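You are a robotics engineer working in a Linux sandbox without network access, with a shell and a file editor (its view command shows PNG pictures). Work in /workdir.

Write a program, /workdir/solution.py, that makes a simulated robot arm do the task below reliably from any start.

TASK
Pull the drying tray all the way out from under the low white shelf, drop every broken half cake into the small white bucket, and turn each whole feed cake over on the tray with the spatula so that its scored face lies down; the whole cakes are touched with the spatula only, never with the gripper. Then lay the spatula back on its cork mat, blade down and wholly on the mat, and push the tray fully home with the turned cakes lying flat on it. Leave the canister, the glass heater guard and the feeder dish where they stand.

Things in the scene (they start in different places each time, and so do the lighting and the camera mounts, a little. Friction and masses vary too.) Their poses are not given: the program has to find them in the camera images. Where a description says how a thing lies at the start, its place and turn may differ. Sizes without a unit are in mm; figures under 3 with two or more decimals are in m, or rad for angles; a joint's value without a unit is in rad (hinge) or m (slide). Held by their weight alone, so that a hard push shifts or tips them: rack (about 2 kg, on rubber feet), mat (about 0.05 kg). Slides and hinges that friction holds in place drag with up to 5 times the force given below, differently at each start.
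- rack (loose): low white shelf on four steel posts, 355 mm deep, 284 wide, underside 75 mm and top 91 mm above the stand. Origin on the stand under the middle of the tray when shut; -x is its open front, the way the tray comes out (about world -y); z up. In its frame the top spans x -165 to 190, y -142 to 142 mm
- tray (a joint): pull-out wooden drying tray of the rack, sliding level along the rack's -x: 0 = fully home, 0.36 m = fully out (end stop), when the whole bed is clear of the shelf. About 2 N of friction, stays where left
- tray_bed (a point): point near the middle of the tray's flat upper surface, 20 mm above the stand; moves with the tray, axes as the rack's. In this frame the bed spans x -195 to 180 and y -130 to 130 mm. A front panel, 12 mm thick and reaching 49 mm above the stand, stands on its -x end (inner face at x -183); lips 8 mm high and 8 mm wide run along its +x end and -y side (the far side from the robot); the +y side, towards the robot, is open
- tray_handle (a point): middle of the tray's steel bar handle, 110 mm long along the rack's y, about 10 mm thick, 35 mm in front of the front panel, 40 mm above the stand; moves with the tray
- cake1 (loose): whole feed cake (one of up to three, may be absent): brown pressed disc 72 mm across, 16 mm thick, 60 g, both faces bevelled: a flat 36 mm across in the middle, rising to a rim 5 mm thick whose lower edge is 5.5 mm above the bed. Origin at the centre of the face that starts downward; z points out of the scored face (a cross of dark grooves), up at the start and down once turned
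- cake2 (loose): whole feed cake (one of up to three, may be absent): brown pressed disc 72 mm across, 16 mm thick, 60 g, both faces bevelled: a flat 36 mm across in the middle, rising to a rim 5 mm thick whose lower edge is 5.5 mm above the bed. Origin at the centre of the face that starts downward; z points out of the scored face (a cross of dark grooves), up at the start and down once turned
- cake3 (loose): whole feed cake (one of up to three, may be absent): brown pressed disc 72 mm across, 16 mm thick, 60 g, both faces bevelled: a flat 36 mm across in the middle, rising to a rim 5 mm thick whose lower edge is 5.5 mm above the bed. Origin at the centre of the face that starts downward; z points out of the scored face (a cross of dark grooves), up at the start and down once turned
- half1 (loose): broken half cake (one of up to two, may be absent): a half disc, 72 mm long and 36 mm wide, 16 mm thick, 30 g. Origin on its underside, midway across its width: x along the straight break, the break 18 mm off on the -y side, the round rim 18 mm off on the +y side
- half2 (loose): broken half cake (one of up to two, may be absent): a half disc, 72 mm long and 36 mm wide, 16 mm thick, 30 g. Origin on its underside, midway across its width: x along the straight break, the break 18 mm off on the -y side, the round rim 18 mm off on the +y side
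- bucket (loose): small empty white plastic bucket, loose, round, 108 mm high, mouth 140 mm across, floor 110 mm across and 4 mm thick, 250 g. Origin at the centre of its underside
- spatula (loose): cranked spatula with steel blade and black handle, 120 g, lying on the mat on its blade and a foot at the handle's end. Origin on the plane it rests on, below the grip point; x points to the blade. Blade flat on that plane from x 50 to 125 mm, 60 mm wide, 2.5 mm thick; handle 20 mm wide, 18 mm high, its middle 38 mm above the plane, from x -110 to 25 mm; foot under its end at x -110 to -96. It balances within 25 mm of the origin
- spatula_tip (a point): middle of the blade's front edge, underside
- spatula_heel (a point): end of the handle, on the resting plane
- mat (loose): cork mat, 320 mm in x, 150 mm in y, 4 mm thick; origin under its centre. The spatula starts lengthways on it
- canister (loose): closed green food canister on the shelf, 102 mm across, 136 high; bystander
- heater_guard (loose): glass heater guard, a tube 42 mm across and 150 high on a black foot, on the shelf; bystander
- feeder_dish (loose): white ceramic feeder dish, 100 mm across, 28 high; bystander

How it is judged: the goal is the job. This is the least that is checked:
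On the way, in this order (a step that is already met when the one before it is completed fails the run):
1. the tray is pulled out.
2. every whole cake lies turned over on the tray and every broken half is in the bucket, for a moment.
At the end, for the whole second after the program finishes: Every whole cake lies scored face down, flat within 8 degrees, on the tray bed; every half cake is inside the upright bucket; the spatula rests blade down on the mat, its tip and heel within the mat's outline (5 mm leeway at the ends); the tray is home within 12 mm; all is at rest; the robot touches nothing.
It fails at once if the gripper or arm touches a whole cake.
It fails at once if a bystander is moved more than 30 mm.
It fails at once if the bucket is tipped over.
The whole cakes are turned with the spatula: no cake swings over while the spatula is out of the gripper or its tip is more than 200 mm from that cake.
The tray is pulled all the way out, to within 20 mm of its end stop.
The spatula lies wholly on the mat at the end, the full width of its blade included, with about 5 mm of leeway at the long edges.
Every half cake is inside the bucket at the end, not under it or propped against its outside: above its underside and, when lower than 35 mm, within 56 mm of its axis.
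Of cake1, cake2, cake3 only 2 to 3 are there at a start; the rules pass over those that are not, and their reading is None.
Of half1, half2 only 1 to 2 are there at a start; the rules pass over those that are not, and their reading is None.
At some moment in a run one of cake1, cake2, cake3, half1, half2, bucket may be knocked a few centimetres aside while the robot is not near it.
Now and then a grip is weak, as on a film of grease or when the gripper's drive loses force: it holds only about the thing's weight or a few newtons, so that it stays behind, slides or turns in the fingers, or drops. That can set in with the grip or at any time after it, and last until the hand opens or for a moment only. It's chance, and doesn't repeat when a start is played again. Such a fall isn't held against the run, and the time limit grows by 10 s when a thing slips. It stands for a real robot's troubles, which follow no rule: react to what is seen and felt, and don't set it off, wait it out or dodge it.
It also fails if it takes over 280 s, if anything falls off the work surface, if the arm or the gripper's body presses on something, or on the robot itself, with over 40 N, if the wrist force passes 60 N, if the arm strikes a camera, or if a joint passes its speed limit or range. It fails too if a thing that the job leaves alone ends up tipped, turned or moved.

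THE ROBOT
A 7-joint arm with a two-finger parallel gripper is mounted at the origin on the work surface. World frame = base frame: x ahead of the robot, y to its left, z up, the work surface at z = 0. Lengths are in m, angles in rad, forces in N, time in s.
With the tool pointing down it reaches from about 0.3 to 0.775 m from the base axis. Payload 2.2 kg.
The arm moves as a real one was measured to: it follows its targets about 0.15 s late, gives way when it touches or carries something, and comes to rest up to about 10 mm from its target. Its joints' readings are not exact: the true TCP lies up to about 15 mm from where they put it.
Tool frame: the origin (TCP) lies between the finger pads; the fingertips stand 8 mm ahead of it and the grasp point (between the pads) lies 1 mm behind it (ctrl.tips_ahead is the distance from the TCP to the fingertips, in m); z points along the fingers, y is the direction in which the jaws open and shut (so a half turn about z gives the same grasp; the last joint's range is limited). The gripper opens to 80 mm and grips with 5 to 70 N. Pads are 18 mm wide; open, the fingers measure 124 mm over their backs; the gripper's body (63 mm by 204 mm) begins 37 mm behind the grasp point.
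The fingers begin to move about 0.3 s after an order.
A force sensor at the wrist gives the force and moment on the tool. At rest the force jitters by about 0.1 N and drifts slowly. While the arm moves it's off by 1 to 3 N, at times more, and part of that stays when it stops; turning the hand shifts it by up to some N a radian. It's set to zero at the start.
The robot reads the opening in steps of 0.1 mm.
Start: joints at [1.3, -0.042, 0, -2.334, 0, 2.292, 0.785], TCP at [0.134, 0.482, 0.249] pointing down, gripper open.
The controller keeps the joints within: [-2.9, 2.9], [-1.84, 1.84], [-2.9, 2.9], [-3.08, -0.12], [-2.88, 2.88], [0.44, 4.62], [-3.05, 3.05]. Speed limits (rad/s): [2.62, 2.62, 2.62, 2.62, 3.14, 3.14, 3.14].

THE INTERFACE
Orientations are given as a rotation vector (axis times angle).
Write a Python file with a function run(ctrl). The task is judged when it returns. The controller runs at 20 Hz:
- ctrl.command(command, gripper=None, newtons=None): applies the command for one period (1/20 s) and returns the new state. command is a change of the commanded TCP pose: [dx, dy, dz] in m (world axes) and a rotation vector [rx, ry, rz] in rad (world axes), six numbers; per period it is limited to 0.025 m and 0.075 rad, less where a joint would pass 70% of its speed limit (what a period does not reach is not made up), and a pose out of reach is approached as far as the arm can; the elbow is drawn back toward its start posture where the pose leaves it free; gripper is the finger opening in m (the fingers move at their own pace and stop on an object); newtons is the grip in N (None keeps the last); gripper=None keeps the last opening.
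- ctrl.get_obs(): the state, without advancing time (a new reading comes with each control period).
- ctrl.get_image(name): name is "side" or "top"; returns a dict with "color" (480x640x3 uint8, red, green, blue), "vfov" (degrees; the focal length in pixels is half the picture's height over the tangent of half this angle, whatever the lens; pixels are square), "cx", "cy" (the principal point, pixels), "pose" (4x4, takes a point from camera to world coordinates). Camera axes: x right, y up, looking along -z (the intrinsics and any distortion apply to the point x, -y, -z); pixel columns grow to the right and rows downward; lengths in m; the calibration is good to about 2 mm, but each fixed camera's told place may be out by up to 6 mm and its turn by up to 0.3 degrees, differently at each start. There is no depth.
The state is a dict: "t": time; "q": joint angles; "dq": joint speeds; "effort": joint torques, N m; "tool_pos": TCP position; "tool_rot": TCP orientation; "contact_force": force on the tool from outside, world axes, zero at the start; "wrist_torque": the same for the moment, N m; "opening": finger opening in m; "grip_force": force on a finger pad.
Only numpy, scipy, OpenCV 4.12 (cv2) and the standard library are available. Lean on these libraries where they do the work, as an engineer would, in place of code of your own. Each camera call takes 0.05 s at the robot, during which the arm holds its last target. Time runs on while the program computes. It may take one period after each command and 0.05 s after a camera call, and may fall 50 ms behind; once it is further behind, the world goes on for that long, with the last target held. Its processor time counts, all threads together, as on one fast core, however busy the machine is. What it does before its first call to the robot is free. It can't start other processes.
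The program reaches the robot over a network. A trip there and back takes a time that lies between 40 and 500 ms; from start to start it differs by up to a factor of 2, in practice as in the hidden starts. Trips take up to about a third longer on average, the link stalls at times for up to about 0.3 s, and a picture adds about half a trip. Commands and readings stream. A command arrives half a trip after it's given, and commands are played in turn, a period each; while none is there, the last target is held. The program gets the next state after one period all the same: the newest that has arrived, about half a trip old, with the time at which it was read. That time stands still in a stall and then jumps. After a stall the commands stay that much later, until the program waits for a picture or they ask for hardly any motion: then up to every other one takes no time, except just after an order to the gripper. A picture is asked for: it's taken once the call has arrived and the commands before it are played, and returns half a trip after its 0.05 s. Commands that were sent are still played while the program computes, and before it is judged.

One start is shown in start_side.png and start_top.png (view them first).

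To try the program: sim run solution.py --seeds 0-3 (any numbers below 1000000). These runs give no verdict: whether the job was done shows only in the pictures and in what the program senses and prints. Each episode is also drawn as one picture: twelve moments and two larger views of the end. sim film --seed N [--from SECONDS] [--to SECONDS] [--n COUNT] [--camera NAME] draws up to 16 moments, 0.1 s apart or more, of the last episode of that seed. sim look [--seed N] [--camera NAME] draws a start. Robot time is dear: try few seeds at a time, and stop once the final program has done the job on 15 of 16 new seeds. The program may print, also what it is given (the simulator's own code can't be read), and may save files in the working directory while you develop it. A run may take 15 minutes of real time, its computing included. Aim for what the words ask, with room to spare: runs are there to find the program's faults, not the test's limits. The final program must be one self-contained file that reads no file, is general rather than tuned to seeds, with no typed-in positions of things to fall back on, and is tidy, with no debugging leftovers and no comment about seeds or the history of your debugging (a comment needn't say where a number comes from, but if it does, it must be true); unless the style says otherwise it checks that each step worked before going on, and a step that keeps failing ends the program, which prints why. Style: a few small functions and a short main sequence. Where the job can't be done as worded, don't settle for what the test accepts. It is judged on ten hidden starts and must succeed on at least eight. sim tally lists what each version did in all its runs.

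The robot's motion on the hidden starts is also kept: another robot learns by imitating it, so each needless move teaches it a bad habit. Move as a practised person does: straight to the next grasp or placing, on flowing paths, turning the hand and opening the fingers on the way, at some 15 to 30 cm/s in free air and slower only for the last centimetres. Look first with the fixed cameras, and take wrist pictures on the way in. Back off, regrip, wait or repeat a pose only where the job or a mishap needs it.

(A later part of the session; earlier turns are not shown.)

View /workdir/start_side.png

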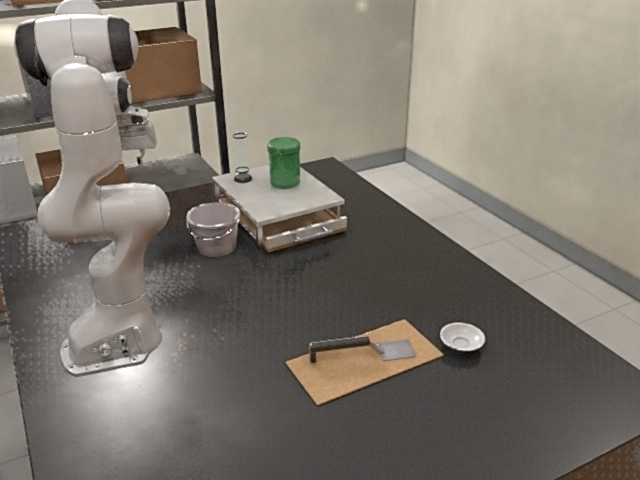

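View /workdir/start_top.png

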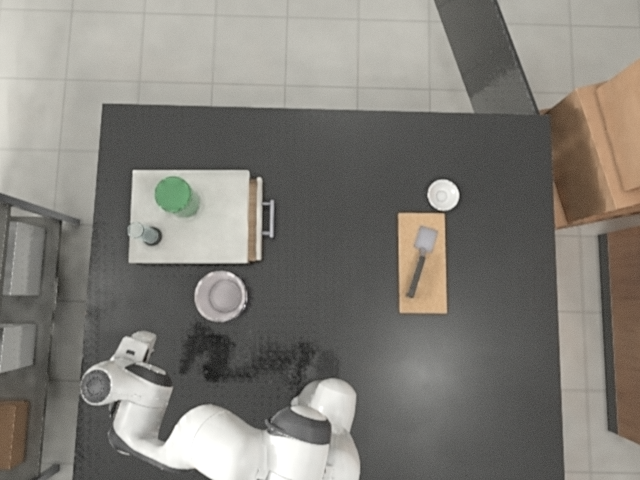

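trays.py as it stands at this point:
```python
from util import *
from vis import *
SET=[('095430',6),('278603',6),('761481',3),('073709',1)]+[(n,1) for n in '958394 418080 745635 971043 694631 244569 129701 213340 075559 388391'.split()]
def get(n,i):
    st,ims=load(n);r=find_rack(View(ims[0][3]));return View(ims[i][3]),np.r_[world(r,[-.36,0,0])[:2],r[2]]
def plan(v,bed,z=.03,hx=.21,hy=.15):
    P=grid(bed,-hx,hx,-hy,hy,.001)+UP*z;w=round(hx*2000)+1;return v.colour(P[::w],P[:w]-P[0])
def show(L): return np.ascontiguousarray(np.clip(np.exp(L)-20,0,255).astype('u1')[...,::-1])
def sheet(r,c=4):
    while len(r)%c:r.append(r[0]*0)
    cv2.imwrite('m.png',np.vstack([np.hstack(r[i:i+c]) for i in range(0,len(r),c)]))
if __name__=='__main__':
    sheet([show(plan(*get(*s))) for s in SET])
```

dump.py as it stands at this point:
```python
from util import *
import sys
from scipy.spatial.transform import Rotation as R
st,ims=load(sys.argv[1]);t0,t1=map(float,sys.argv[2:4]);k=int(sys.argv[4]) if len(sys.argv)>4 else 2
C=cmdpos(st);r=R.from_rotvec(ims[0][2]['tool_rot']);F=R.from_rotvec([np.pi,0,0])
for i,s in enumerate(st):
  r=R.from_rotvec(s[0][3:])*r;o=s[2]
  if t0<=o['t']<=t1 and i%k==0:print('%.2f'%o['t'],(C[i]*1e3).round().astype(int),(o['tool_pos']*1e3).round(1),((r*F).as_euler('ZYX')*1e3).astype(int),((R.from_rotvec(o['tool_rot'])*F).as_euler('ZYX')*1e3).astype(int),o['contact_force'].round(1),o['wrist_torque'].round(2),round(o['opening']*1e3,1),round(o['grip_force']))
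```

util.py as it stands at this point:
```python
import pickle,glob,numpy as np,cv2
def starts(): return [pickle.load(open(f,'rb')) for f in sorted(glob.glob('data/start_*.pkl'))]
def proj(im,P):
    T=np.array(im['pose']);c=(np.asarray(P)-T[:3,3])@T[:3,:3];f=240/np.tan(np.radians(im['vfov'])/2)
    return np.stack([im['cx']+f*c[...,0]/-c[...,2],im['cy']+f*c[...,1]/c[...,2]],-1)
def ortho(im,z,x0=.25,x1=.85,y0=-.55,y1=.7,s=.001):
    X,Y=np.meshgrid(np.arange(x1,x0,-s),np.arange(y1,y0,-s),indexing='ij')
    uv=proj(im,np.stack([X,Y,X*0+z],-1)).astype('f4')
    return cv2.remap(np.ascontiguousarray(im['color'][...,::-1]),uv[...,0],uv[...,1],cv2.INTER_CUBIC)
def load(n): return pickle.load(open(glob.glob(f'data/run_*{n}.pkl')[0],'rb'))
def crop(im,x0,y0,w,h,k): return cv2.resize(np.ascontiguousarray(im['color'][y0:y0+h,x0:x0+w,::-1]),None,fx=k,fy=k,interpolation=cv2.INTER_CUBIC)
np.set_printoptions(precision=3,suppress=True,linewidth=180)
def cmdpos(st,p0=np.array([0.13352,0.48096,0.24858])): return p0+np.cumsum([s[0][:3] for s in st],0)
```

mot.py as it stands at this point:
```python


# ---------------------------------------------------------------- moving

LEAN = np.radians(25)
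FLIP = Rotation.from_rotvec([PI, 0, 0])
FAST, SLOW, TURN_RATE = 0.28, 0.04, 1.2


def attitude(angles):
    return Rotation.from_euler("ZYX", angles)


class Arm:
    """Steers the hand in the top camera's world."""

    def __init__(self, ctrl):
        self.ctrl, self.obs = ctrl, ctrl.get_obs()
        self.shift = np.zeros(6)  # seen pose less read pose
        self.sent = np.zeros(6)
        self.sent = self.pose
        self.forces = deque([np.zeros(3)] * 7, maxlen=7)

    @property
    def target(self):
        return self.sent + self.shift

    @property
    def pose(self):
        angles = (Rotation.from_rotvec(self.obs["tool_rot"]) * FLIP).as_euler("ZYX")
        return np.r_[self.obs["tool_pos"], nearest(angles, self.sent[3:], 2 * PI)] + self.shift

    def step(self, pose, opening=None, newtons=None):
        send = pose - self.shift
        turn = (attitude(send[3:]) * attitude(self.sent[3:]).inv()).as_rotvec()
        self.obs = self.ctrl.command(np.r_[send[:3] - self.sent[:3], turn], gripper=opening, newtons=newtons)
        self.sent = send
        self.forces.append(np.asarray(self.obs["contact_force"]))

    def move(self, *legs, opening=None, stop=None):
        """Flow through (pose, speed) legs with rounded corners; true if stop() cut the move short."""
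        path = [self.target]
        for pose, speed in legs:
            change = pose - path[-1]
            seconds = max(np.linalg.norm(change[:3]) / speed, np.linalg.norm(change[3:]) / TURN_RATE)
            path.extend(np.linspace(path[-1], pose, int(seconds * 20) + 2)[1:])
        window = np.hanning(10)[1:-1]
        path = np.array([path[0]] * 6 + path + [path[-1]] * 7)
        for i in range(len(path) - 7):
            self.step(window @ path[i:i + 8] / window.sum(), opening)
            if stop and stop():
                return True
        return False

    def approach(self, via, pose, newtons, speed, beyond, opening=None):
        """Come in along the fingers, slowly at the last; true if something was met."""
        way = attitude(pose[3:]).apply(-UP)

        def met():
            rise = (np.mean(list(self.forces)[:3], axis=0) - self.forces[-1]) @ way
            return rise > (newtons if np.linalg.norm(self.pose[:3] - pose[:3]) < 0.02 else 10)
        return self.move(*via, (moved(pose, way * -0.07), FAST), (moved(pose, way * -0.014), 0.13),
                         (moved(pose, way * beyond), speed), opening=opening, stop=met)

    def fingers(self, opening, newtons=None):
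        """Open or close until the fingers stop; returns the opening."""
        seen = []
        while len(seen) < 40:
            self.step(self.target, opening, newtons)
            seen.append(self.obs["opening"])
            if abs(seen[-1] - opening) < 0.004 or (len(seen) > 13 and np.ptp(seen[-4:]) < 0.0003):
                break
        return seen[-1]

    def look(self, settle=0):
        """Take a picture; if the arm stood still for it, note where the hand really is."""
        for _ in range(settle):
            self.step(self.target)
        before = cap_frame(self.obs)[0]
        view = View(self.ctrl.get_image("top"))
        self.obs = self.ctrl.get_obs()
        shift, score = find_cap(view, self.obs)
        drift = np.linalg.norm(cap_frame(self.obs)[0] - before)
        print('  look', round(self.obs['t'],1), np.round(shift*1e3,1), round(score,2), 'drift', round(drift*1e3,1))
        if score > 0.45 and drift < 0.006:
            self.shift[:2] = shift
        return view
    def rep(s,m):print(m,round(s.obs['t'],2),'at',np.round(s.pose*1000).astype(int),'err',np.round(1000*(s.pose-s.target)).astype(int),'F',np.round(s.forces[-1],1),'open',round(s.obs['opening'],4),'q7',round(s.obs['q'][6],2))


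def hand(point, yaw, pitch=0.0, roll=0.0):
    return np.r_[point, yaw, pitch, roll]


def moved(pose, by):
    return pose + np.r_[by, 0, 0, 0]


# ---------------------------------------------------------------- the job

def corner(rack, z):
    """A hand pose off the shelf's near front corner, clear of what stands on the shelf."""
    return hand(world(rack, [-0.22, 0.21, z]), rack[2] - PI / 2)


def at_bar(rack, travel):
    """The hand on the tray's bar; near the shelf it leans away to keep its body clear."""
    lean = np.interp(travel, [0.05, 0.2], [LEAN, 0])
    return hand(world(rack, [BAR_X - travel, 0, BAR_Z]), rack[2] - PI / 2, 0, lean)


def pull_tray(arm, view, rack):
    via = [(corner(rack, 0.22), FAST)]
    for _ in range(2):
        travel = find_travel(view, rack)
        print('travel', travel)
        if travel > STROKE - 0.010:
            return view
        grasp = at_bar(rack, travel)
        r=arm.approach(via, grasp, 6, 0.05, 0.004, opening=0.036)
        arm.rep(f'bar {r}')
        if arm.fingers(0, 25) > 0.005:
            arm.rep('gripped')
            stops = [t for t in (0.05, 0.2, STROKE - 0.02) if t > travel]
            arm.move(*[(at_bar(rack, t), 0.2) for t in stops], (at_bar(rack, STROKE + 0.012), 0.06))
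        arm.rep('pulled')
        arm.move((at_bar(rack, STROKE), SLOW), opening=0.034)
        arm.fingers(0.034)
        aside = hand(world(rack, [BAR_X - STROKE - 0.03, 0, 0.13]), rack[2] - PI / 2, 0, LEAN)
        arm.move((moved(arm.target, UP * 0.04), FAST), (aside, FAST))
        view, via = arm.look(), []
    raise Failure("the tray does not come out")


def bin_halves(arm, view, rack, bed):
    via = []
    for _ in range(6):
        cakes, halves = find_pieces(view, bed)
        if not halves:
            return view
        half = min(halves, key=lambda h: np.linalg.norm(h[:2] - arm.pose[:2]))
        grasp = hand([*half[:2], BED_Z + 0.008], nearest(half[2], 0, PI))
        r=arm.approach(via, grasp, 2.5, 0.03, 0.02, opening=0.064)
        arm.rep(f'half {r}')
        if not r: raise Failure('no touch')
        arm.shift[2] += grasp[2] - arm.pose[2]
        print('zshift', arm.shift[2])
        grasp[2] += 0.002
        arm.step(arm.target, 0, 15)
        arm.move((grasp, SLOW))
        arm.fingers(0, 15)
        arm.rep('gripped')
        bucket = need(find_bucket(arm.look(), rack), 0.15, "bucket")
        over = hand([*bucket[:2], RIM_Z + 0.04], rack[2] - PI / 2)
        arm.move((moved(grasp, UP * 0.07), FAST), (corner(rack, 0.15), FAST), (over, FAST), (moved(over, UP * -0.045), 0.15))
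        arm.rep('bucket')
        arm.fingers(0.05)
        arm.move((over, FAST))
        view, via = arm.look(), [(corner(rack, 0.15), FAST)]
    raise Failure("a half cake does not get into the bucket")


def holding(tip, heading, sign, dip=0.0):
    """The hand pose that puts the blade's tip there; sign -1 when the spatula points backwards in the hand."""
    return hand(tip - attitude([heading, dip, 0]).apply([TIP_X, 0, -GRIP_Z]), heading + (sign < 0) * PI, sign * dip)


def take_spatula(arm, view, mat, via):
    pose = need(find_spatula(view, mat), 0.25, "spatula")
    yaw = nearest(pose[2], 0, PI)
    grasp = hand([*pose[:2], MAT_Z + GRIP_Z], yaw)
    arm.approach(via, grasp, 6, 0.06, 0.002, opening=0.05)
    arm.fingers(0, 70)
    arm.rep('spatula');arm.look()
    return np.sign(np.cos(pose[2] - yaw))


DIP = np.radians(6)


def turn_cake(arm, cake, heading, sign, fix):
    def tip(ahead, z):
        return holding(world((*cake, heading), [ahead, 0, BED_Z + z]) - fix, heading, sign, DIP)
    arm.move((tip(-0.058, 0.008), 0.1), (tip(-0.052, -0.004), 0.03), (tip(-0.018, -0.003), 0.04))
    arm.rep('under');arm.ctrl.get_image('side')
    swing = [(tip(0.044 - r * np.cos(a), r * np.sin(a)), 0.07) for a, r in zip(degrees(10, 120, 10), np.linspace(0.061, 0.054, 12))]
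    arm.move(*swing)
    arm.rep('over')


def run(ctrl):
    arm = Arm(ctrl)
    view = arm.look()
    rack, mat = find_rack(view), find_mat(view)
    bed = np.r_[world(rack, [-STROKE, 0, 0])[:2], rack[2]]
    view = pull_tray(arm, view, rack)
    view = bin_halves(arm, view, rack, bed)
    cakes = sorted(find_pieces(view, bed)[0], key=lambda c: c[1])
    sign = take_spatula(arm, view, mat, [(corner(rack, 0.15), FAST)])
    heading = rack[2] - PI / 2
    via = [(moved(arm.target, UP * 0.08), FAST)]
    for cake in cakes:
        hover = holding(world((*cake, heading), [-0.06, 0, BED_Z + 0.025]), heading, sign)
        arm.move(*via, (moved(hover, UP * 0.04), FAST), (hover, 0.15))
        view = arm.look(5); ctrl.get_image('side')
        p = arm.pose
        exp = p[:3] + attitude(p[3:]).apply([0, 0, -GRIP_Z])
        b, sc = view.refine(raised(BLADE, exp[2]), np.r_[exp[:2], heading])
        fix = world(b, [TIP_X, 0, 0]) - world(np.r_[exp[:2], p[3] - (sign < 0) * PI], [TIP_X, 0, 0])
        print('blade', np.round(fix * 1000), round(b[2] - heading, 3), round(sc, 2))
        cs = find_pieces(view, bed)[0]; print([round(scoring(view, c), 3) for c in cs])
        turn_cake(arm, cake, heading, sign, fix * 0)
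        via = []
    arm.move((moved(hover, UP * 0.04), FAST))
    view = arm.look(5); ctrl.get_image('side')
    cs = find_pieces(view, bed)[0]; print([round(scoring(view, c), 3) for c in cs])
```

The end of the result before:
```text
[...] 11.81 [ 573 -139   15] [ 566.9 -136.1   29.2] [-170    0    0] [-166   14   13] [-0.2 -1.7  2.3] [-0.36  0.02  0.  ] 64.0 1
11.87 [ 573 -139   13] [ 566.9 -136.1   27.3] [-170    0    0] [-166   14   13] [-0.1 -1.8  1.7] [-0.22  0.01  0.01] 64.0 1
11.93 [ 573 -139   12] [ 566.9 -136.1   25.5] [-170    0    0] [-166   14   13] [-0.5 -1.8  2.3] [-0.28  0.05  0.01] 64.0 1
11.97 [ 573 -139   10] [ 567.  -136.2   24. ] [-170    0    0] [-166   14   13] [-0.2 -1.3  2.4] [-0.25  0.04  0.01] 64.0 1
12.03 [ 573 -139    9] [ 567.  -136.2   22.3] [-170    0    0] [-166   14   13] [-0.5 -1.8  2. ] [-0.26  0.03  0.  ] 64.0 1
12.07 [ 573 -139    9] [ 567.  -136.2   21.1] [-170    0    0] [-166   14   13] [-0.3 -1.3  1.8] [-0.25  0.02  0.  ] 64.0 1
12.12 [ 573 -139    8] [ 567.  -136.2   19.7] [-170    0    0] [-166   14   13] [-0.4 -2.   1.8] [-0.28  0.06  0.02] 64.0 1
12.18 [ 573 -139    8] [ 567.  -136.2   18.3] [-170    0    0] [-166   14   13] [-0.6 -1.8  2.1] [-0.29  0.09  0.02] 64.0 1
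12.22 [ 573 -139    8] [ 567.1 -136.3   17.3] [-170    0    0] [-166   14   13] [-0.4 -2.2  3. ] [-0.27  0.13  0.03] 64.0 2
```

```bash
cd /workdir; sim film --seed 2 --from 10.8 --to 13 --n 6 --camera side; sim tally
```

View /workdir/pics/film_26_2.png

```text
picture: /workdir/pics/part_0_2.png
version 1, grab.py: 8 runs, on seeds 0-7; peak wrist force 0 N, highest fall 0 mm, largest shift of a thing to be left alone 0 mm
version 2, dev.py: 4 runs, on seeds 0-3; peak wrist force 19 N, highest fall 2 mm, largest shift of a thing to be left alone 1 mm
version 3, dev.py: 2 runs, on seeds 1-2; peak wrist force 20 N, highest fall 1 mm, largest shift of a thing to be left alone 24 mm
version 4, dev.py: 10 runs, on seeds 4-13; peak wrist force 16 N, highest fall 0 mm, largest shift of a thing to be left alone 4 mm
version 5, dev.py: 2 runs, on seeds 1-2; peak wrist force 14 N, highest fall 1 mm, largest shift of a thing to be left alone 32 mm
The program as it stands hasn't run.
```

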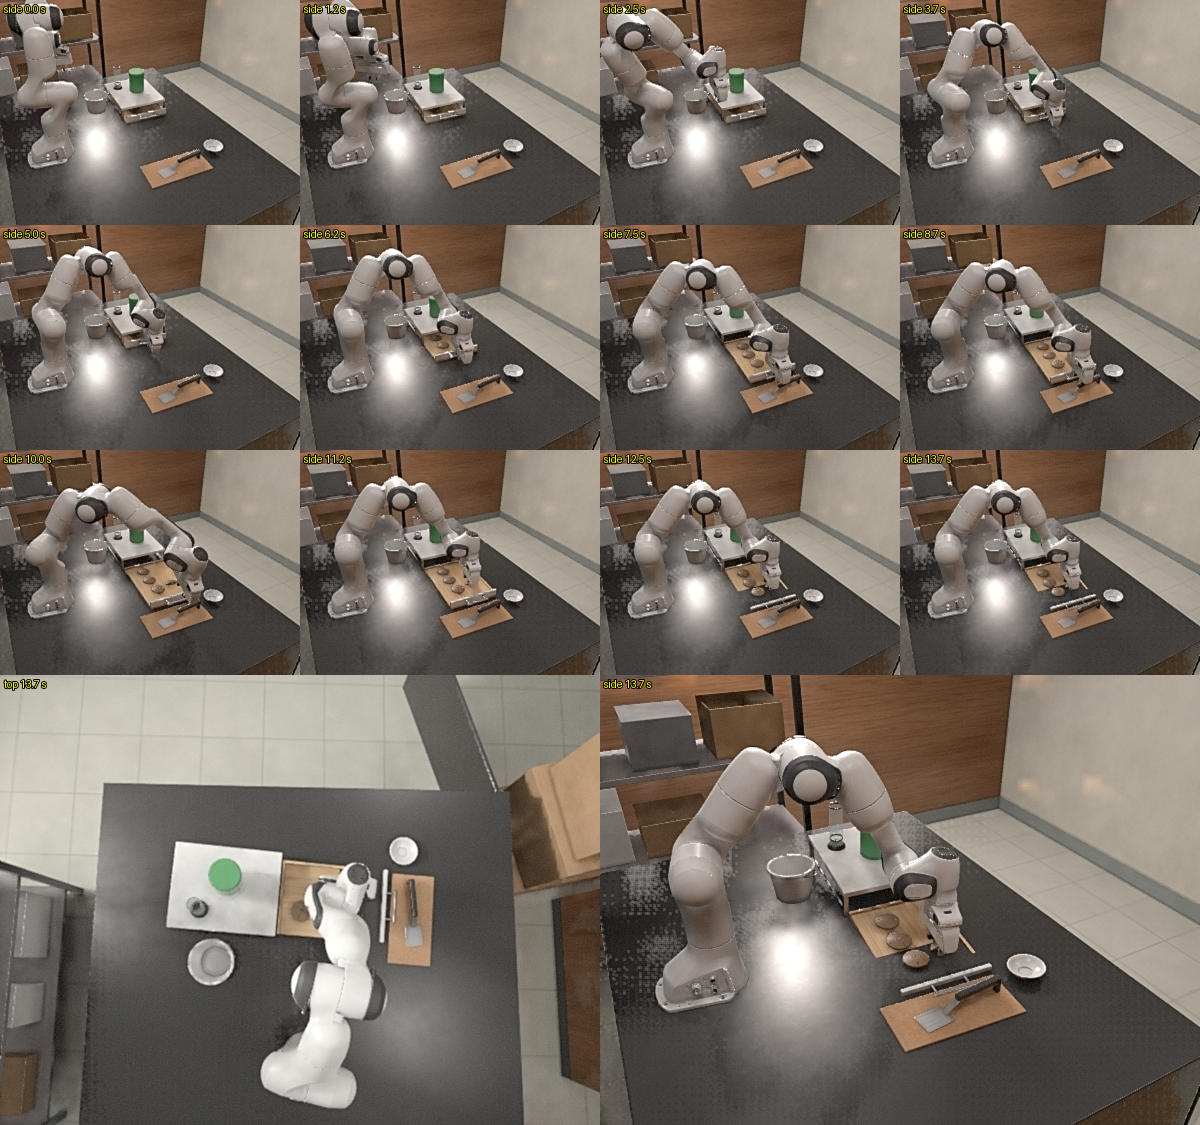

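```bash
cd /workdir; cat > zs.py <<'E'
from trays import *
for n,(it,isd) in [('113447',(6,7)),('670301',(6,7)),('095430',(6,7)),('278603',(6,7)),('113447',(2,3)),('670301',(2,3)),('095430',(2,3)),('278603',(2,3))]+[(n,(0,2)) for n,_ in SET[4:]]:
    st,ims=load(n);t0=View(ims[0][3]);rack=find_rack(t0);mat=find_mat(t0)
    s=View(ims[isd][3]);o=ims[isd][2];sh=find_cap(View(ims[it][3]),ims[it][2])[0]
    # register on the panel top and shelf
    tr=find_travel(View(ims[it or 1][3]),rack)
    shape=np.vstack([outline([(.19,.142),(-.165,.142)],.075,WHITE,.01),outline([(-.165,-.142),(.19,-.142),(.19,.142)],.091,WHITE,.01),outline([(-.165,.142),(-.165,-.142)],.075,WHITE,.01)])
    g=grid((*rack[:2],0),-.04,.04,-.05,.05,.001);sc=s.match(shape,g,rack[2],.004);d=g[sc.argmax()]-[*rack[:2],0];s.eye=s.eye-d
    c,sl=cap_frame(o);c[:2]+=sh;shape=np.stack([CAP[:,0]@sl.T,CAP[:,1]@sl.T,CAP[:,2]],1)
    a,z=np.meshgrid(np.arange(-.015,.015,.0005),np.arange(-.025,.025,.0005));off=np.c_[a.ravel()*.85,a.ravel()*-.52,z.ravel()]
    k=s.match(shape,c+off,0);print(n,o['tool_pos'],(d*1e3).round(),round(sc.max(),2),(off[k.argmax()]*1e3).round(1),round(k.max(),2))
E
python3 zs.py
```

```text
113447 [ 0.484 -0.322  0.145] [-7. -3.  0.] 0.67 [  5.5  -3.4 -13.5] 0.81
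670301 [ 0.682 -0.277  0.147] [ 1. -3.  0.] 0.29 [ 12.3  -7.5 -20.5] 0.23
095430 [ 0.516 -0.369  0.132] [ 3. 11.  0.] 0.6 [  3.8  -2.3 -15. ] 0.82
278603 [ 0.561 -0.377  0.129] [ 2. -9.  0.] 0.41 [-5.5  3.4 -8.5] 0.85
113447 [0.511 0.083 0.07 ] [-6. -3.  0.] 0.4 [  1.3  -0.8 -10. ] 0.72
Traceback (most recent call last):
  File "/workdir/zs.py", line 6, in <module>
    tr=find_travel(View(ims[it or 1][3]),rack)
  File "/workdir/vis.py", line 160, in find_travel
    return need((travel[scores.argmax()], scores.max()), 0.2, "tray")
  File "/workdir/vis.py", line 140, in need
    raise Failure(f"cannot see the {name}")
vis.Failure: cannot see the tray
```

```bash
cd /workdir; python3 - <<'E'
s=open('mot.py').read()
a=s.index('    def approach');b=s.index('    def fingers')
s=s[:a]+'''    def approach(self, via, pose, opening, speed, beyond, pad_force):
        """Come in along the fingers, slowly at the last; true if a finger met something."""
        way = attitude(pose[3:]).apply(-UP)
        return self.move(*via, (moved(pose, way * -0.07), FAST), (moved(pose, way * -0.016), 0.13),
                         (moved(pose, way * beyond), speed), opening=opening,
                         stop=lambda: self.obs["grip_force"] > pad_force and abs(self.obs["opening"] - opening) < 0.002)

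'''+s[b:]
s=s.replace("arm.approach(via, grasp, 6, 0.05, 0.004, opening=0.036)","arm.approach(via, grasp, 0.036, 0.05, 0.0, 4)")
s=s.replace("arm.approach(via, grasp, 2.5, 0.03, 0.02, opening=0.064)","arm.approach(via, grasp, 0.064, 0.025, 0.02, 0.2)")
s=s.replace("arm.approach(via, grasp, 6, 0.06, 0.002, opening=0.05)","arm.approach(via, grasp, 0.05, 0.06, 0.0, 3)")
s=s.replace("self.shift = np.zeros(6)  #","self.shift = np.array([0, 0, -0.004, 0, 0, 0])  #").replace("self.sent = self.pose\n","self.sent = self.pose - self.shift\n")
s=s.replace("[0.05, 0.2], [LEAN","[0.04, 0.29], [LEAN").replace("(0.05, 0.2, STROKE - 0.02)","(0.04, 0.29, STROKE - 0.015)").replace("if arm.fingers(0, 25) > 0.005:","if arm.fingers(0, 15) > 0.003:")
s=s.replace("travel > STROKE - 0.010","travel > STROKE - 0.012")
open('mot.py','w').write(s)
E
cat vis.py mot.py logwrap.py > dev.py; time sim run dev.py --seeds 1-2; sim tally | tail -2
```

```text
seed 1: ran (37.2 s, 0.27 s of it while the program computed)
  peaks (forces smoothed over 0.04 s; joint_speed as a share of its limit): {'wrist_N': 15.83, 'joint_speed': 0.43}
  printed:
      look 0.1 [-4. 10.] 0.8 drift 0.0
    travel 0.006999999999999999
    bar False 3.96 at [645 133  45  70  17 431] err [-7 -1  5 -3 17 -6] F [-4.7 -2.7  5.2] open 0.0359 q7 0.34
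    gripped 4.81 at [647 130  42  84   7 434] err [-6 -4  2 11  7 -2] F [-1.8 -3.6  0.2] open 0.0105 q7 0.35
    pulled 7.36 at [ 670 -215   42   57    1    6] err [ -9  15   2 -15   1   6] F [-6.3  5.   1.9] open 0.0105 q7 0.34
      look 9.2 [-6. 25.] 0.55 drift 34.3
    travel 0.354
    half True 11.76 at [696  54  34 385  13  20] err [-8  1  9 -2 13 20] F [-2.4  0.3  7.4] open 0.064 q7 0.48
    zshift -0.010158794650827578
    gripped 13.16 at [701  53  29 388   8   4] err [-4  0 -1  2  8  4] F [-0.6  0.  -0.2] open 0.0321 q7 0.48
      look 13.4 [-6. 13.] 0.69 drift 0.1
    bucket 15.91 at [369 243 123  86  17 -10] err [ -5  -2  20  14  17 -10] F [-0.5 -0.2 -0.3] open 0.0321 q7 1.26
      look 17.3 [-3. 10.] 0.79 drift 28.9
    spatula 21.33 at [ 451 -254   44 -270   13    6] err [ -4   4   2 -11  13   6] F [-4.5  1.9  7.7] open 0.0195 q7 0.42
      look 21.5 [-2. 14.] 0.79 drift 0.4
      look 23.5 [-2. 13.] 0.8 drift 0.9
    blade [5. 3. 0.] -0.005 0.45
    [np.float64(0.041), np.float64(0.053)]
    under 25.47 at [468 -88  69  79  80  10] err [ -6   3   1   7 -24  10] F [-1.1 -0.4 -0.8] open 0.0195 q7 0.53
    over 27.9 at [550 -83 123  86  79   0] err [-13   1   5  13 -26   0] F [-0.4 -0.2 -1.3] open 0.0195 q7 0.56
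      look 29.9 [-3. 12.] 0.78 drift 2.0
    blade [ 5. -1.  0.] 0.027 0.44
    [np.float64(0.053), np.float64(0.007)]
    under 31.88 at [472 101  70  70  83  -5] err [ -6  -1   2  -2 -22  -5] F [-1.4 -0.3  0. ] open 0.0195 q7 0.92
    over 34.33 at [559 107 120  63  80  -9] err [ -8  -2   3 -10 -25  -9] F [-0.8 -0.8 -0.9] open 0.0195 q7 0.91
      look 35.6 [-2. 12.] 0.78 drift 2.3
    [np.float64(0.007), np.float64(0.01)]
    LOG data/run_20632289538.pkl
seed 2: ran (46.54 s, 0.1 s of it while the program computed)
  peaks (forces smoothed over 0.04 s; joint_speed as a share of its limit): {'wrist_N': 13.24, 'joint_speed': 0.65}
  printed:
      look 0.2 [6. 3.] 0.78 drift 0.0
    travel 0.014000000000000002
    bar False 3.95 at [533  29  45 -64  23 425] err [ -7   0   5   2  23 -11] F [0.2 0.  0.2] open 0.0359 q7 0.04
    gripped 4.73 at [536  30  39 -68   8 441] err [-4  1 -1 -3  8  5] F [-2.8 -1.7  5. ] open 0.0105 q7 0.04
    pulled 7.42 at [ 513 -305   42  -79   -5    4] err [ -3  23   2 -14  -5   4] F [-1.8  6.9  0.6] open 0.0105 q7 0.15
      look 9.4 [ 9. 14.] 0.64 drift 75.3
    travel 0.355
    half True 11.77 at [ 574 -133   32 -167   16   15] err [-7  3 11  3 16 15] F [-0.9  0.3  1.9] open 0.064 q7 0.69
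    zshift -0.007851001207403417
    gripped 13.21 at [ 581 -135   27 -167    2   12] err [ 0  1 -3  3  2 12] F [-1.4  0.2  1.3] open 0.0351 q7 0.69
      look 13.4 [8. 4.] 0.78 drift 0.0
    bucket 16.49 at [309 309 116 -59  13 -11] err [ -5  -6  13   6  13 -11] F [ 0.1 -1.9 -1.2] open 0.0351 q7 1.67
      look 17.9 [9. 2.] 0.79 drift 32.4
    spatula 22.66 at [ 500 -373   43   37    8   12] err [-3  5  1  3  8 12] F [-3.8  2.2  6.4] open 0.0197 q7 -0.01
      look 22.9 [10.  4.] 0.78 drift 0.3
      look 26.9 [9. 2.] 0.82 drift 4.3
    blade [-12.  10.   0.] 0.021 0.49
    [np.float64(0.052), np.float64(0.061), np.float64(0.042)]
    under 28.86 at [ 343 -153   70 3083  -84   -3] err [-6  3  2  7 21 -3] F [-0.3  0.6 -0.7] open 0.0198 q7 -2.64
    over 31.31 at [ 417 -160  127 3095  -84   11] err [-20   3   9  18  20  11] F [ 0.1 -1.1 -0.3] open 0.0198 q7 -2.62
      look 33.1 [9. 3.] 0.81 drift 13.1
    blade [-14.   3.   0.] 0.017 0.51
    [np.float64(0.047), np.float64(0.065), np.float64(0.006)]
    under 35.1 at [ 342  -62   70 3082  -84   -7] err [-7  3  2  5 21 -7] F [-0.3  0.1 -1.3] open 0.0196 q7 -2.47
    over 37.58 at [ 430  -69  121 3090  -85    0] err [-8  2  4 14 20  0] F [ 0.3 -0.2 -0.9] open 0.0196 q7 -2.45
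      look 39.3 [8. 4.] 0.81 drift 7.6
    blade [-13.   1.   0.] 0.039 0.5
    [np.float64(0.054), np.float64(0.004), np.float64(0.006)]
    under 41.25 at [ 351   32   70 3080  -85  -11] err [ -6   1   2   4  19 -11] F [-0.5 -0.1 -0. ] open 0.0196 q7 -2.26
    over 43.71 at [ 439   28  121 3066  -86  -14] err [ -7   2   3 -11  19 -14] F [-0.1  0.8 -0.2] open 0.0196 q7 -2.26
      look 45.0 [12.  4.] 0.81 drift 14.5
    [np.float64(0.011), np.float64(0.005), np.float64(0.005)]
    LOG data/run_20652624033.pkl
seed 1 drawn, picture: /workdir/pics/film_28_1.png
seed 2 drawn, picture: /workdir/pics/film_28_2.png
2 run
version 6, dev.py: 2 runs, on seeds 1-2; peak wrist force 16 N, highest fall 70 mm, largest shift of a thing to be left alone 0 mm
The program as it stands hasn't run.

real	1m0.378s
user	0m0.030s
sys	0m0.004s
```

```bash
cd /workdir; sim film --seed 2 --from 33.5 --to 38.5 --n 12 --camera side; python3 -c "
from trays import *
r=[]
for n in ['289538','624033']:
  st,ims=load(n);rack=find_rack(View(ims[0][3]));bed=np.r_[world(rack,[-.36,0,0])[:2],rack[2]];bed[:2]=world(bed,[0,.07,0])[:2]
  T=[m for m in ims if m[0]=='top'][5:];r+=[show(plan(View(m[3]),bed,.03,.21,.21)) for m in T];r+=[r[0]*0]*(4-len(T))
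  T=[m for m in ims if m[0]=='side'][:4];r+=[cv2.resize(crop(m[3],190,170,170,170,3),(421,421)) for m in T]
sheet(r)"; python3 dump.py 624033 33.3 37.8 2
```

View /workdir/m.png

```text
picture: /workdir/pics/part_1_2.png
33.34 [294 -63  91] [289.1 -61.7  90.8] [3076   -1    0] [3091  -19   -2] [-0.3  0.2 -1.1] [-0.07 -0.09  0.02] 19.6 70
33.44 [295 -64  90] [289.1 -61.7  90.8] [3076  -21    0] [3091  -19   -2] [-0.2  0.1 -1.1] [-0.07 -0.07  0.  ] 19.6 70
33.55 [298 -64  88] [289.1 -61.7  90.8] [3076  -63    0] [3091  -19   -2] [-0.6  0.3 -0.9] [-0.06 -0.05 -0.  ] 19.6 70
33.65 [301 -64  85] [290.6 -61.8  91.3] [3076  -97    0] [3088  -17   -2] [-0.9  0.2 -0.9] [-0.11 -0.07  0.01] 19.6 70
33.75 [302 -64  82] [293.3 -60.8  91.1] [3076 -104    0] [3085  -32   -3] [-0.5 -0.  -1.4] [-0.06 -0.06  0.01] 19.6 70
33.85 [304 -64  79] [297.2 -60.1  90.1] [3076 -104    0] [3085  -57   -3] [-1.2  0.4 -1.1] [-0.05 -0.15  0.  ] 19.6 70
33.94 [305 -64  77] [300.3 -60.3  87.6] [3076 -104    0] [3084  -72   -4] [ 0.6 -0.7 -1.3] [-0.08 -0.22  0.  ] 19.6 70
34.05 [308 -64  75] [301.5 -60.4  83.1] [3076 -104    0] [3083  -85   -5] [ 0.1  0.3 -0.6] [-0.09 -0.2   0.01] 19.6 70
34.16 [311 -65  75] [302.1 -60.   79.2] [3076 -104    0] [3083  -95   -7] [-0.4  0.5 -1.1] [-0.09 -0.17  0.02] 19.6 70
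34.25 [315 -65  75] [303.8 -59.8  77.5] [3076 -104    0] [3083  -99   -7] [-1.2 -0.   1.6] [-0.12 -0.02 -0.02] 19.6 70
34.35 [318 -65  75] [306.9 -60.2  77.4] [3076 -104    0] [3082  -97   -6] [-1.4  0.5  0.6] [-0.1  -0.13  0.  ] 19.6 70
34.45 [322 -65  75] [310.7 -60.7  77.8] [3076 -104    0] [3082  -93   -6] [-0.6  0.1 -0.1] [-0.09 -0.14  0.  ] 19.6 70
34.47 [326 -66  75] [311.4 -60.8  77.8] [3076 -104    0] [3082  -93   -6] [-0.7  0.3 -0.4] [-0.08 -0.13 -0.01] 19.6 70
34.65 [330 -66  75] [318.6 -61.7  77.7] [3076 -104    0] [3082  -88   -6] [ 0.   0.2 -0.6] [-0.11 -0.21  0.01] 19.6 70
34.75 [333 -66  76] [320.8 -61.9  77.1] [3076 -104    0] [3081  -88   -6] [-1.5  0.3  0.4] [-0.1  -0.06 -0.01] 19.6 70
34.85 [337 -66  76] [323.4 -62.2  77.2] [3076 -104    0] [3081  -86   -6] [-1. -0. -0.] [-0.09 -0.12 -0.01] 19.6 70
34.95 [339 -66  76] [327.  -62.7  77.6] [3076 -104    0] [3081  -84   -6] [-0.5  0.3 -1.1] [-0.09 -0.18 -0.  ] 19.6 70
35.05 [340 -67  76] [330.9 -63.3  77.7] [3076 -104    0] [3081  -83   -6] [-0.7 -0.1 -1.4] [-0.09 -0.18  0.01] 19.6 70
35.40 [340 -67  76] [338.5 -64.2  77. ] [3076 -104    0] [3080  -86   -8] [-1.1  0.6  0.7] [-0.09 -0.09 -0.01] 19.6 70
35.50 [340 -67  77] [338.5 -64.2  77. ] [3076 -104    0] [3080  -86   -8] [-1.   0.6  0.4] [-0.1  -0.13 -0.  ] 19.6 70
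35.61 [341 -67  81] [338.5 -64.3  77. ] [3076 -104    0] [3080  -86   -8] [-1.   0.4  0.6] [-0.06 -0.11  0.01] 19.6 70
35.71 [342 -67  87] [338.7 -64.3  77.1] [3076 -104    0] [3080  -87   -8] [-1.3  0.6  0.2] [-0.08 -0.07  0.  ] 19.6 70
35.79 [343 -67  93] [339.6 -64.5  77.7] [3076 -104    0] [3080  -88   -8] [-0.6  0.4  0.1] [-0.09 -0.11 -0.  ] 19.6 70
35.90 [345 -67  98] [341.7 -64.9  79.2] [3076 -104    0] [3080  -93   -8] [-0.2  0.6 -1.9] [-0.07 -0.1   0.01] 19.6 70
36.00 [348 -67 104] [344.  -65.4  82.3] [3076 -104    0] [3081  -96   -7] [-0.1  0.1 -1.2] [-0.08 -0.11  0.  ] 19.6 70
36.10 [352 -67 110] [346.6 -66.   87.3] [3076 -104    0] [3082  -97   -5] [-0.6  1.1 -2.4] [-0.09 -0.11  0.02] 19.6 70
36.20 [356 -68 115] [349.2 -66.6  93.5] [3076 -104    0] [3083  -97   -3] [-0.   0.6 -1.6] [-0.08 -0.1   0.  ] 19.6 70
36.30 [361 -68 120] [352.4 -67.1 100. ] [3076 -104    0] [3084  -96    0] [-1.   0.6 -1.6] [-0.08 -0.09 -0.  ] 19.6 70
36.40 [366 -68 124] [356.1 -67.5 106.3] [3076 -104    0] [3086  -95    1] [-0.6 -0.  -2.1] [-0.09 -0.08  0.  ] 19.6 70
36.50 [372 -69 128] [360.5 -67.9 112. ] [3076 -104    0] [3088  -94    2] [-1.1 -0.  -1.6] [-0.08 -0.08 -0.  ] 19.6 70
36.60 [378 -69 130] [365.4 -68.4 116.8] [3076 -104    0] [3089  -93    3] [-0.2  0.2 -1.3] [-0.07 -0.08  0.  ] 19.6 70
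36.70 [384 -69 133] [370.7 -68.8 120.9] [3076 -104    0] [3090  -92    4] [-0.7  0.5 -0.7] [-0.09 -0.08 -0.01] 19.6 70
36.80 [390 -70 134] [376.3 -69.3 125. ] [3076 -104    0] [3091  -90    4] [-0.1  0.7 -1.6] [-0.08 -0.13  0.  ] 19.6 70
36.90 [397 -70 134] [381.8 -69.6 129.2] [3076 -104    0] [3092  -88    5] [-0.3  0.3 -1.8] [-0.07 -0.16  0.01] 19.6 70
37.00 [403 -71 134] [387.1 -69.8 133.1] [3076 -104    0] [3092  -85    6] [-0.1  1.  -1.2] [-0.07 -0.15  0.01] 19.6 70
37.09 [410 -71 133] [392.1 -69.9 135.7] [3076 -104    0] [3092  -82    6] [ 0.7  0.2 -0.7] [-0.07 -0.15 -0.  ] 19.6 70
37.20 [416 -71 131] [398.4 -69.9 136.7] [3076 -104    0] [3092  -80    5] [-0.7 -0.4 -1.6] [-0.07 -0.16 -0.  ] 19.6 70
37.31 [422 -72 129] [405.  -70.1 135.8] [3076 -104    0] [3091  -80    4] [ 0.3  0.5 -1. ] [-0.07 -0.18  0.  ] 19.6 70
37.39 [426 -72 127] [410.2 -70.3 134.2] [3076 -104    0] [3091  -80    3] [-0.6  1.3 -1.1] [-0.08 -0.18  0.  ] 19.6 70
37.50 [428 -72 126] [416.5 -70.5 131.5] [3076 -104    0] [3090  -82    1] [ 0.2  0.2 -1.3] [-0.08 -0.21 -0.  ] 19.6 70
37.58 [429 -72 125] [420.8 -70.7 129.1] [3076 -104    0] [3090  -84    0] [ 0.3 -0.2 -0.9] [-0.13 -0.21 -0.  ] 19.6 70
37.59 [427 -71 126] [421.2 -70.7 128.9] [3076 -103    0] [3090  -84    0] [ 0.3 -0.2 -0.7] [-0.05 -0.23  0.01] 19.6 70
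37.79 [419 -64 126] [426.7 -71.2 124.5] [3076  -96    0] [3089  -89   -2] [ 0.4  0.4 -1.2] [-0.1  -0.23  0.01] 19.6 70
```

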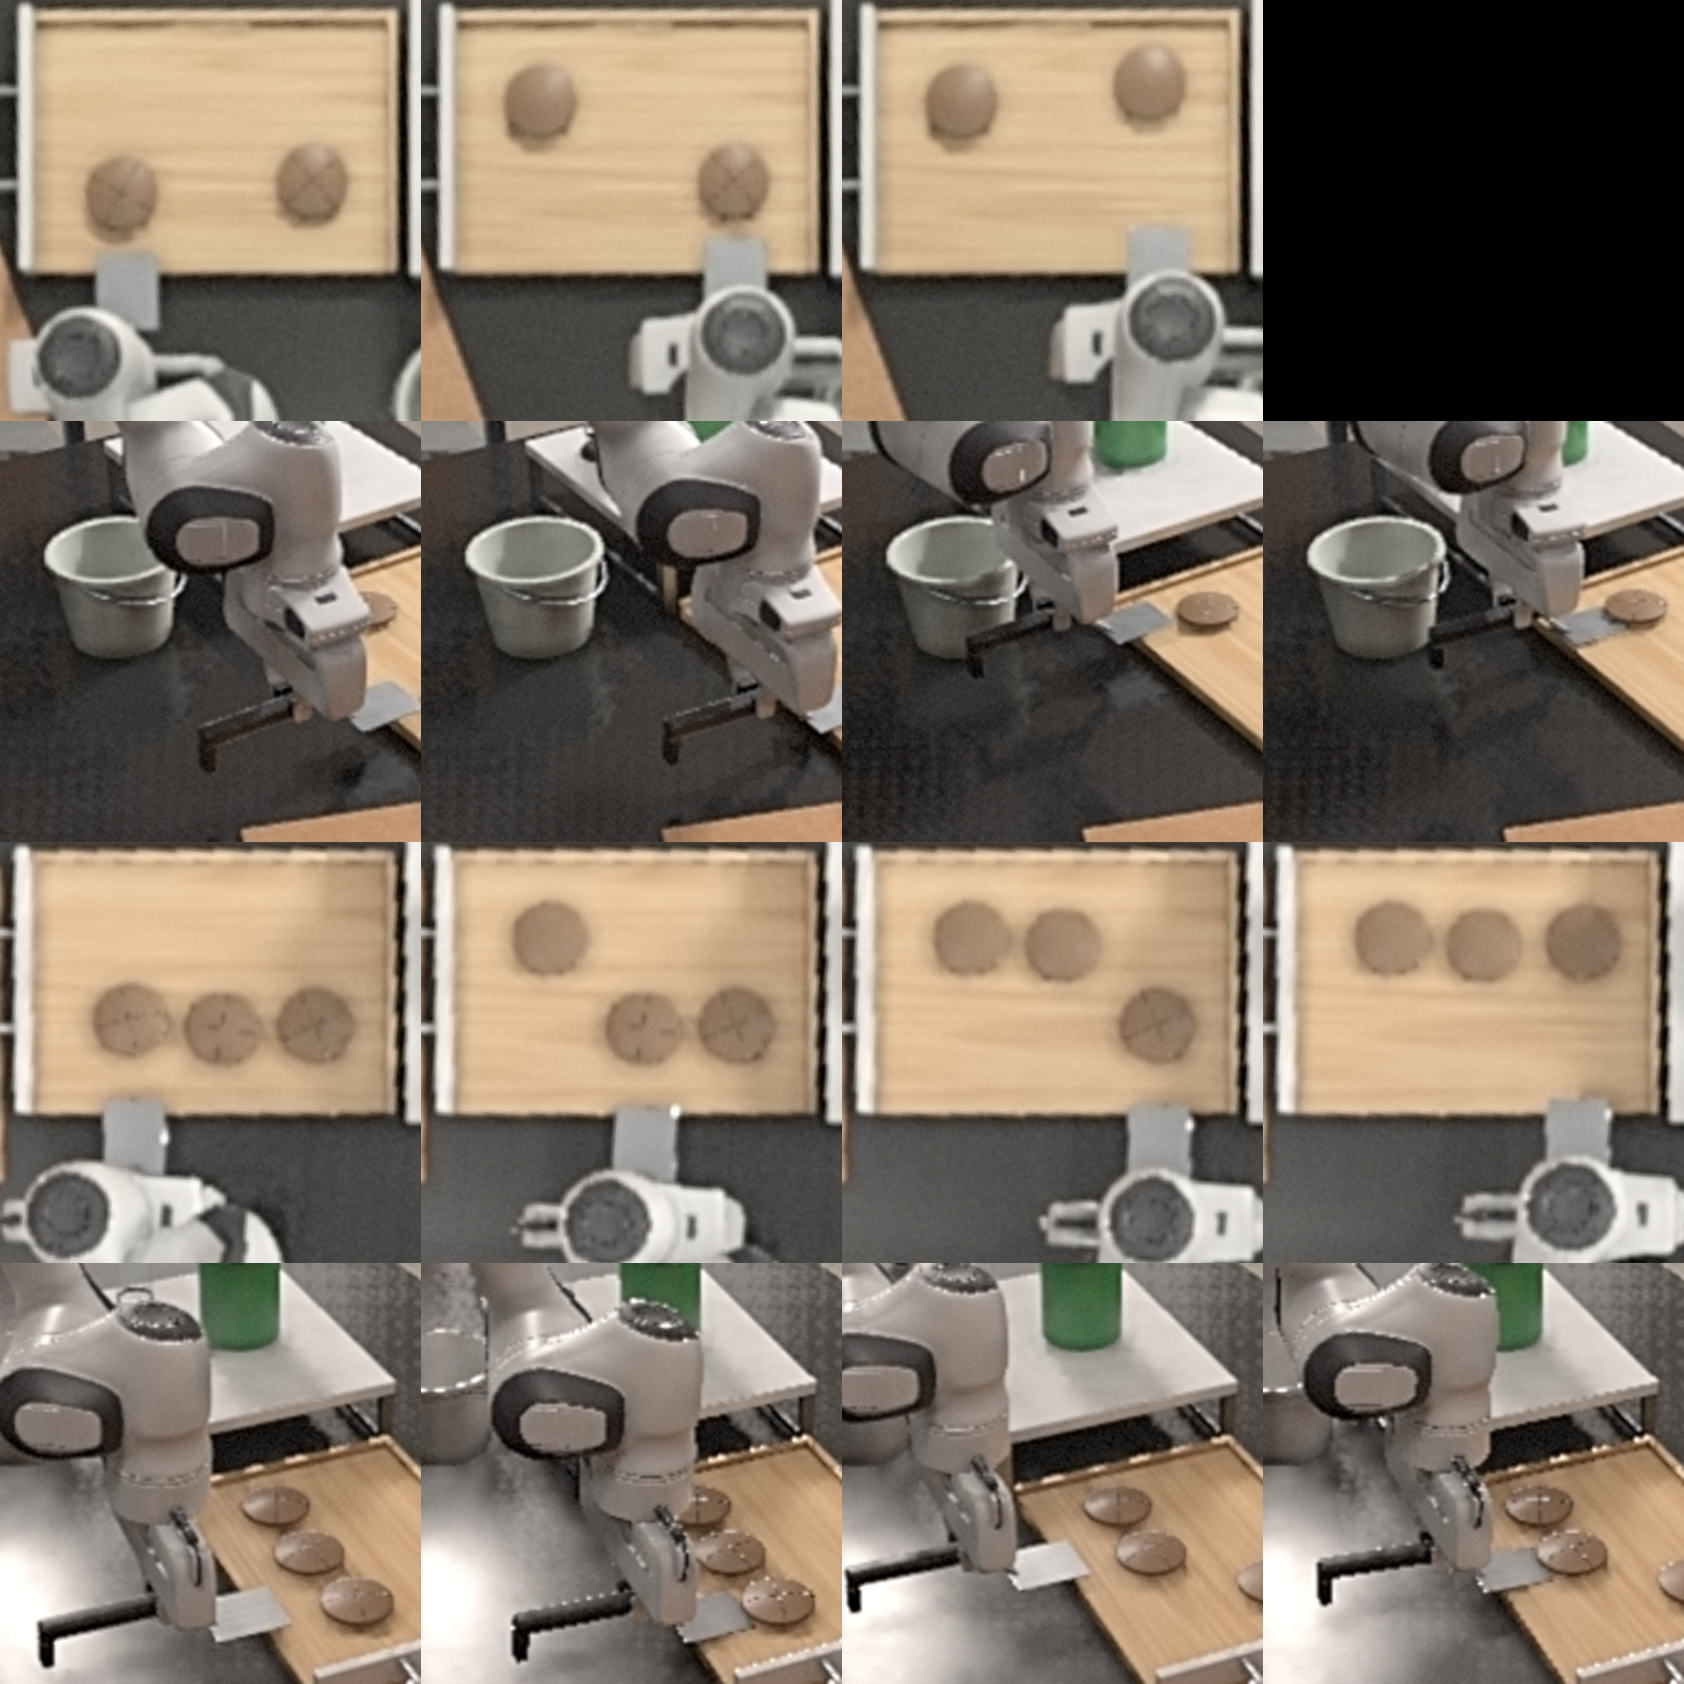

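```bash
cd /workdir; python3 -c "
from util import *
for n in ['624033','213340','289538','075559']:
  st,ims=load(n);dq=np.array([s[2]['dq'] for s in st])/[2.62,2.62,2.62,2.62,3.14,3.14,3.14];q=np.array([s[2]['q'] for s in st])
  print(n,abs(dq).max(0),q.min(0),q.max(0))
  for i in np.where(abs(dq).max(1)>.5)[0][::2]:print('  ',round(st[i][2]['t'],2),st[i][2]['tool_pos'],dq[i],q[i])
"; python3 capcal.py | head -6
```

```text
624033 [0.283 0.469 0.252 0.372 0.647 0.396 0.584] [-0.723 -0.551 -0.63  -3.044 -0.211  2.058 -2.779] [ 1.3    0.643  0.475 -1.751  0.954  2.882  1.69 ]
   2.67 [0.39  0.036 0.19 ] [ 0.179  0.433 -0.241  0.243  0.547  0.102 -0.521] [ 0.57  -0.278 -0.556 -2.753  0.059  2.539  0.85 ]
   2.75 [0.407 0.03  0.179] [ 0.14   0.457 -0.182  0.285  0.632  0.018 -0.579] [ 0.602 -0.19  -0.598 -2.701  0.199  2.553  0.72 ]
   2.87 [0.436 0.02  0.164] [-0.007  0.469 -0.026  0.317  0.616 -0.006 -0.553] [ 0.622 -0.048 -0.629 -2.608  0.434  2.553  0.508]
213340 [0.423 0.476 0.429 0.337 0.69  0.421 0.588] [-0.536 -0.721 -0.929 -2.999 -0.27   2.273 -0.135] [ 1.3    0.541  0.    -2.098  1.12   2.747  1.191]
   2.63 [0.362 0.018 0.179] [ 0.396  0.446 -0.42   0.259  0.561  0.11  -0.526] [ 0.613 -0.371 -0.698 -2.846 -0.008  2.571  0.832]
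   2.73 [0.381 0.012 0.166] [ 0.421  0.449 -0.41   0.279  0.661 -0.002 -0.586] [ 0.714 -0.264 -0.8   -2.781  0.17   2.587  0.67 ]
   2.83 [0.401 0.004 0.154] [ 0.297  0.452 -0.266  0.258  0.69  -0.034 -0.58 ] [ 0.811 -0.146 -0.892 -2.711  0.383  2.586  0.486]
   2.92 [ 0.42  -0.003  0.145] [-0.004  0.476 -0.001  0.312  0.657 -0.187 -0.544] [ 0.853 -0.025 -0.929 -2.638  0.599  2.548  0.307]
289538 [0.251 0.358 0.158 0.425 0.376 0.351 0.342] [-0.53  -0.232 -0.383 -2.598 -0.075  1.846  0.189] [ 1.3    0.944  0.157 -1.118  0.653  2.744  1.264]
075559 [0.309 0.406 0.244 0.323 0.617 0.382 0.599] [-0.444 -0.464 -0.547 -2.836 -0.128  2.292  0.063] [ 1.3    0.526  0.028 -2.12   1.07   2.735  1.31 ]
   2.26 [0.372 0.116 0.189] [ 0.121  0.352 -0.244  0.187  0.47   0.136 -0.501] [ 0.678 -0.278 -0.442 -2.778  0.076  2.575  1.035]
   2.36 [0.394 0.109 0.177] [ 0.113  0.388 -0.193  0.247  0.593  0.039 -0.585] [ 0.711 -0.181 -0.501 -2.721  0.244  2.603  0.864]
   2.46 [0.418 0.102 0.164] [ 0.002  0.405 -0.072  0.283  0.608  0.001 -0.587] [ 0.727 -0.077 -0.537 -2.65   0.436  2.605  0.677]
   2.56 [0.443 0.095 0.152] [-0.068  0.401  0.001  0.304  0.515 -0.066 -0.497] [ 0.72   0.029 -0.547 -2.574  0.615  2.6    0.506]
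[-0.008  0.004 -0.293  0.013 -0.21   0.032] 0.22389730476953612
[-0.007  0.004 -0.292  0.022 -0.209  0.033] 0.14976984786309394
[-0.007  0.004 -0.292  0.022 -0.208  0.033] 0.18499397406777413
[-0.007  0.004 -0.292  0.021 -0.208  0.033] 0.18688245940411802
[-0.007  0.004 -0.292  0.02  -0.209  0.033] 0.11371969835721824
[-0.007  0.004 -0.292  0.021 -0.209  0.033] 0.11068824635019353
```

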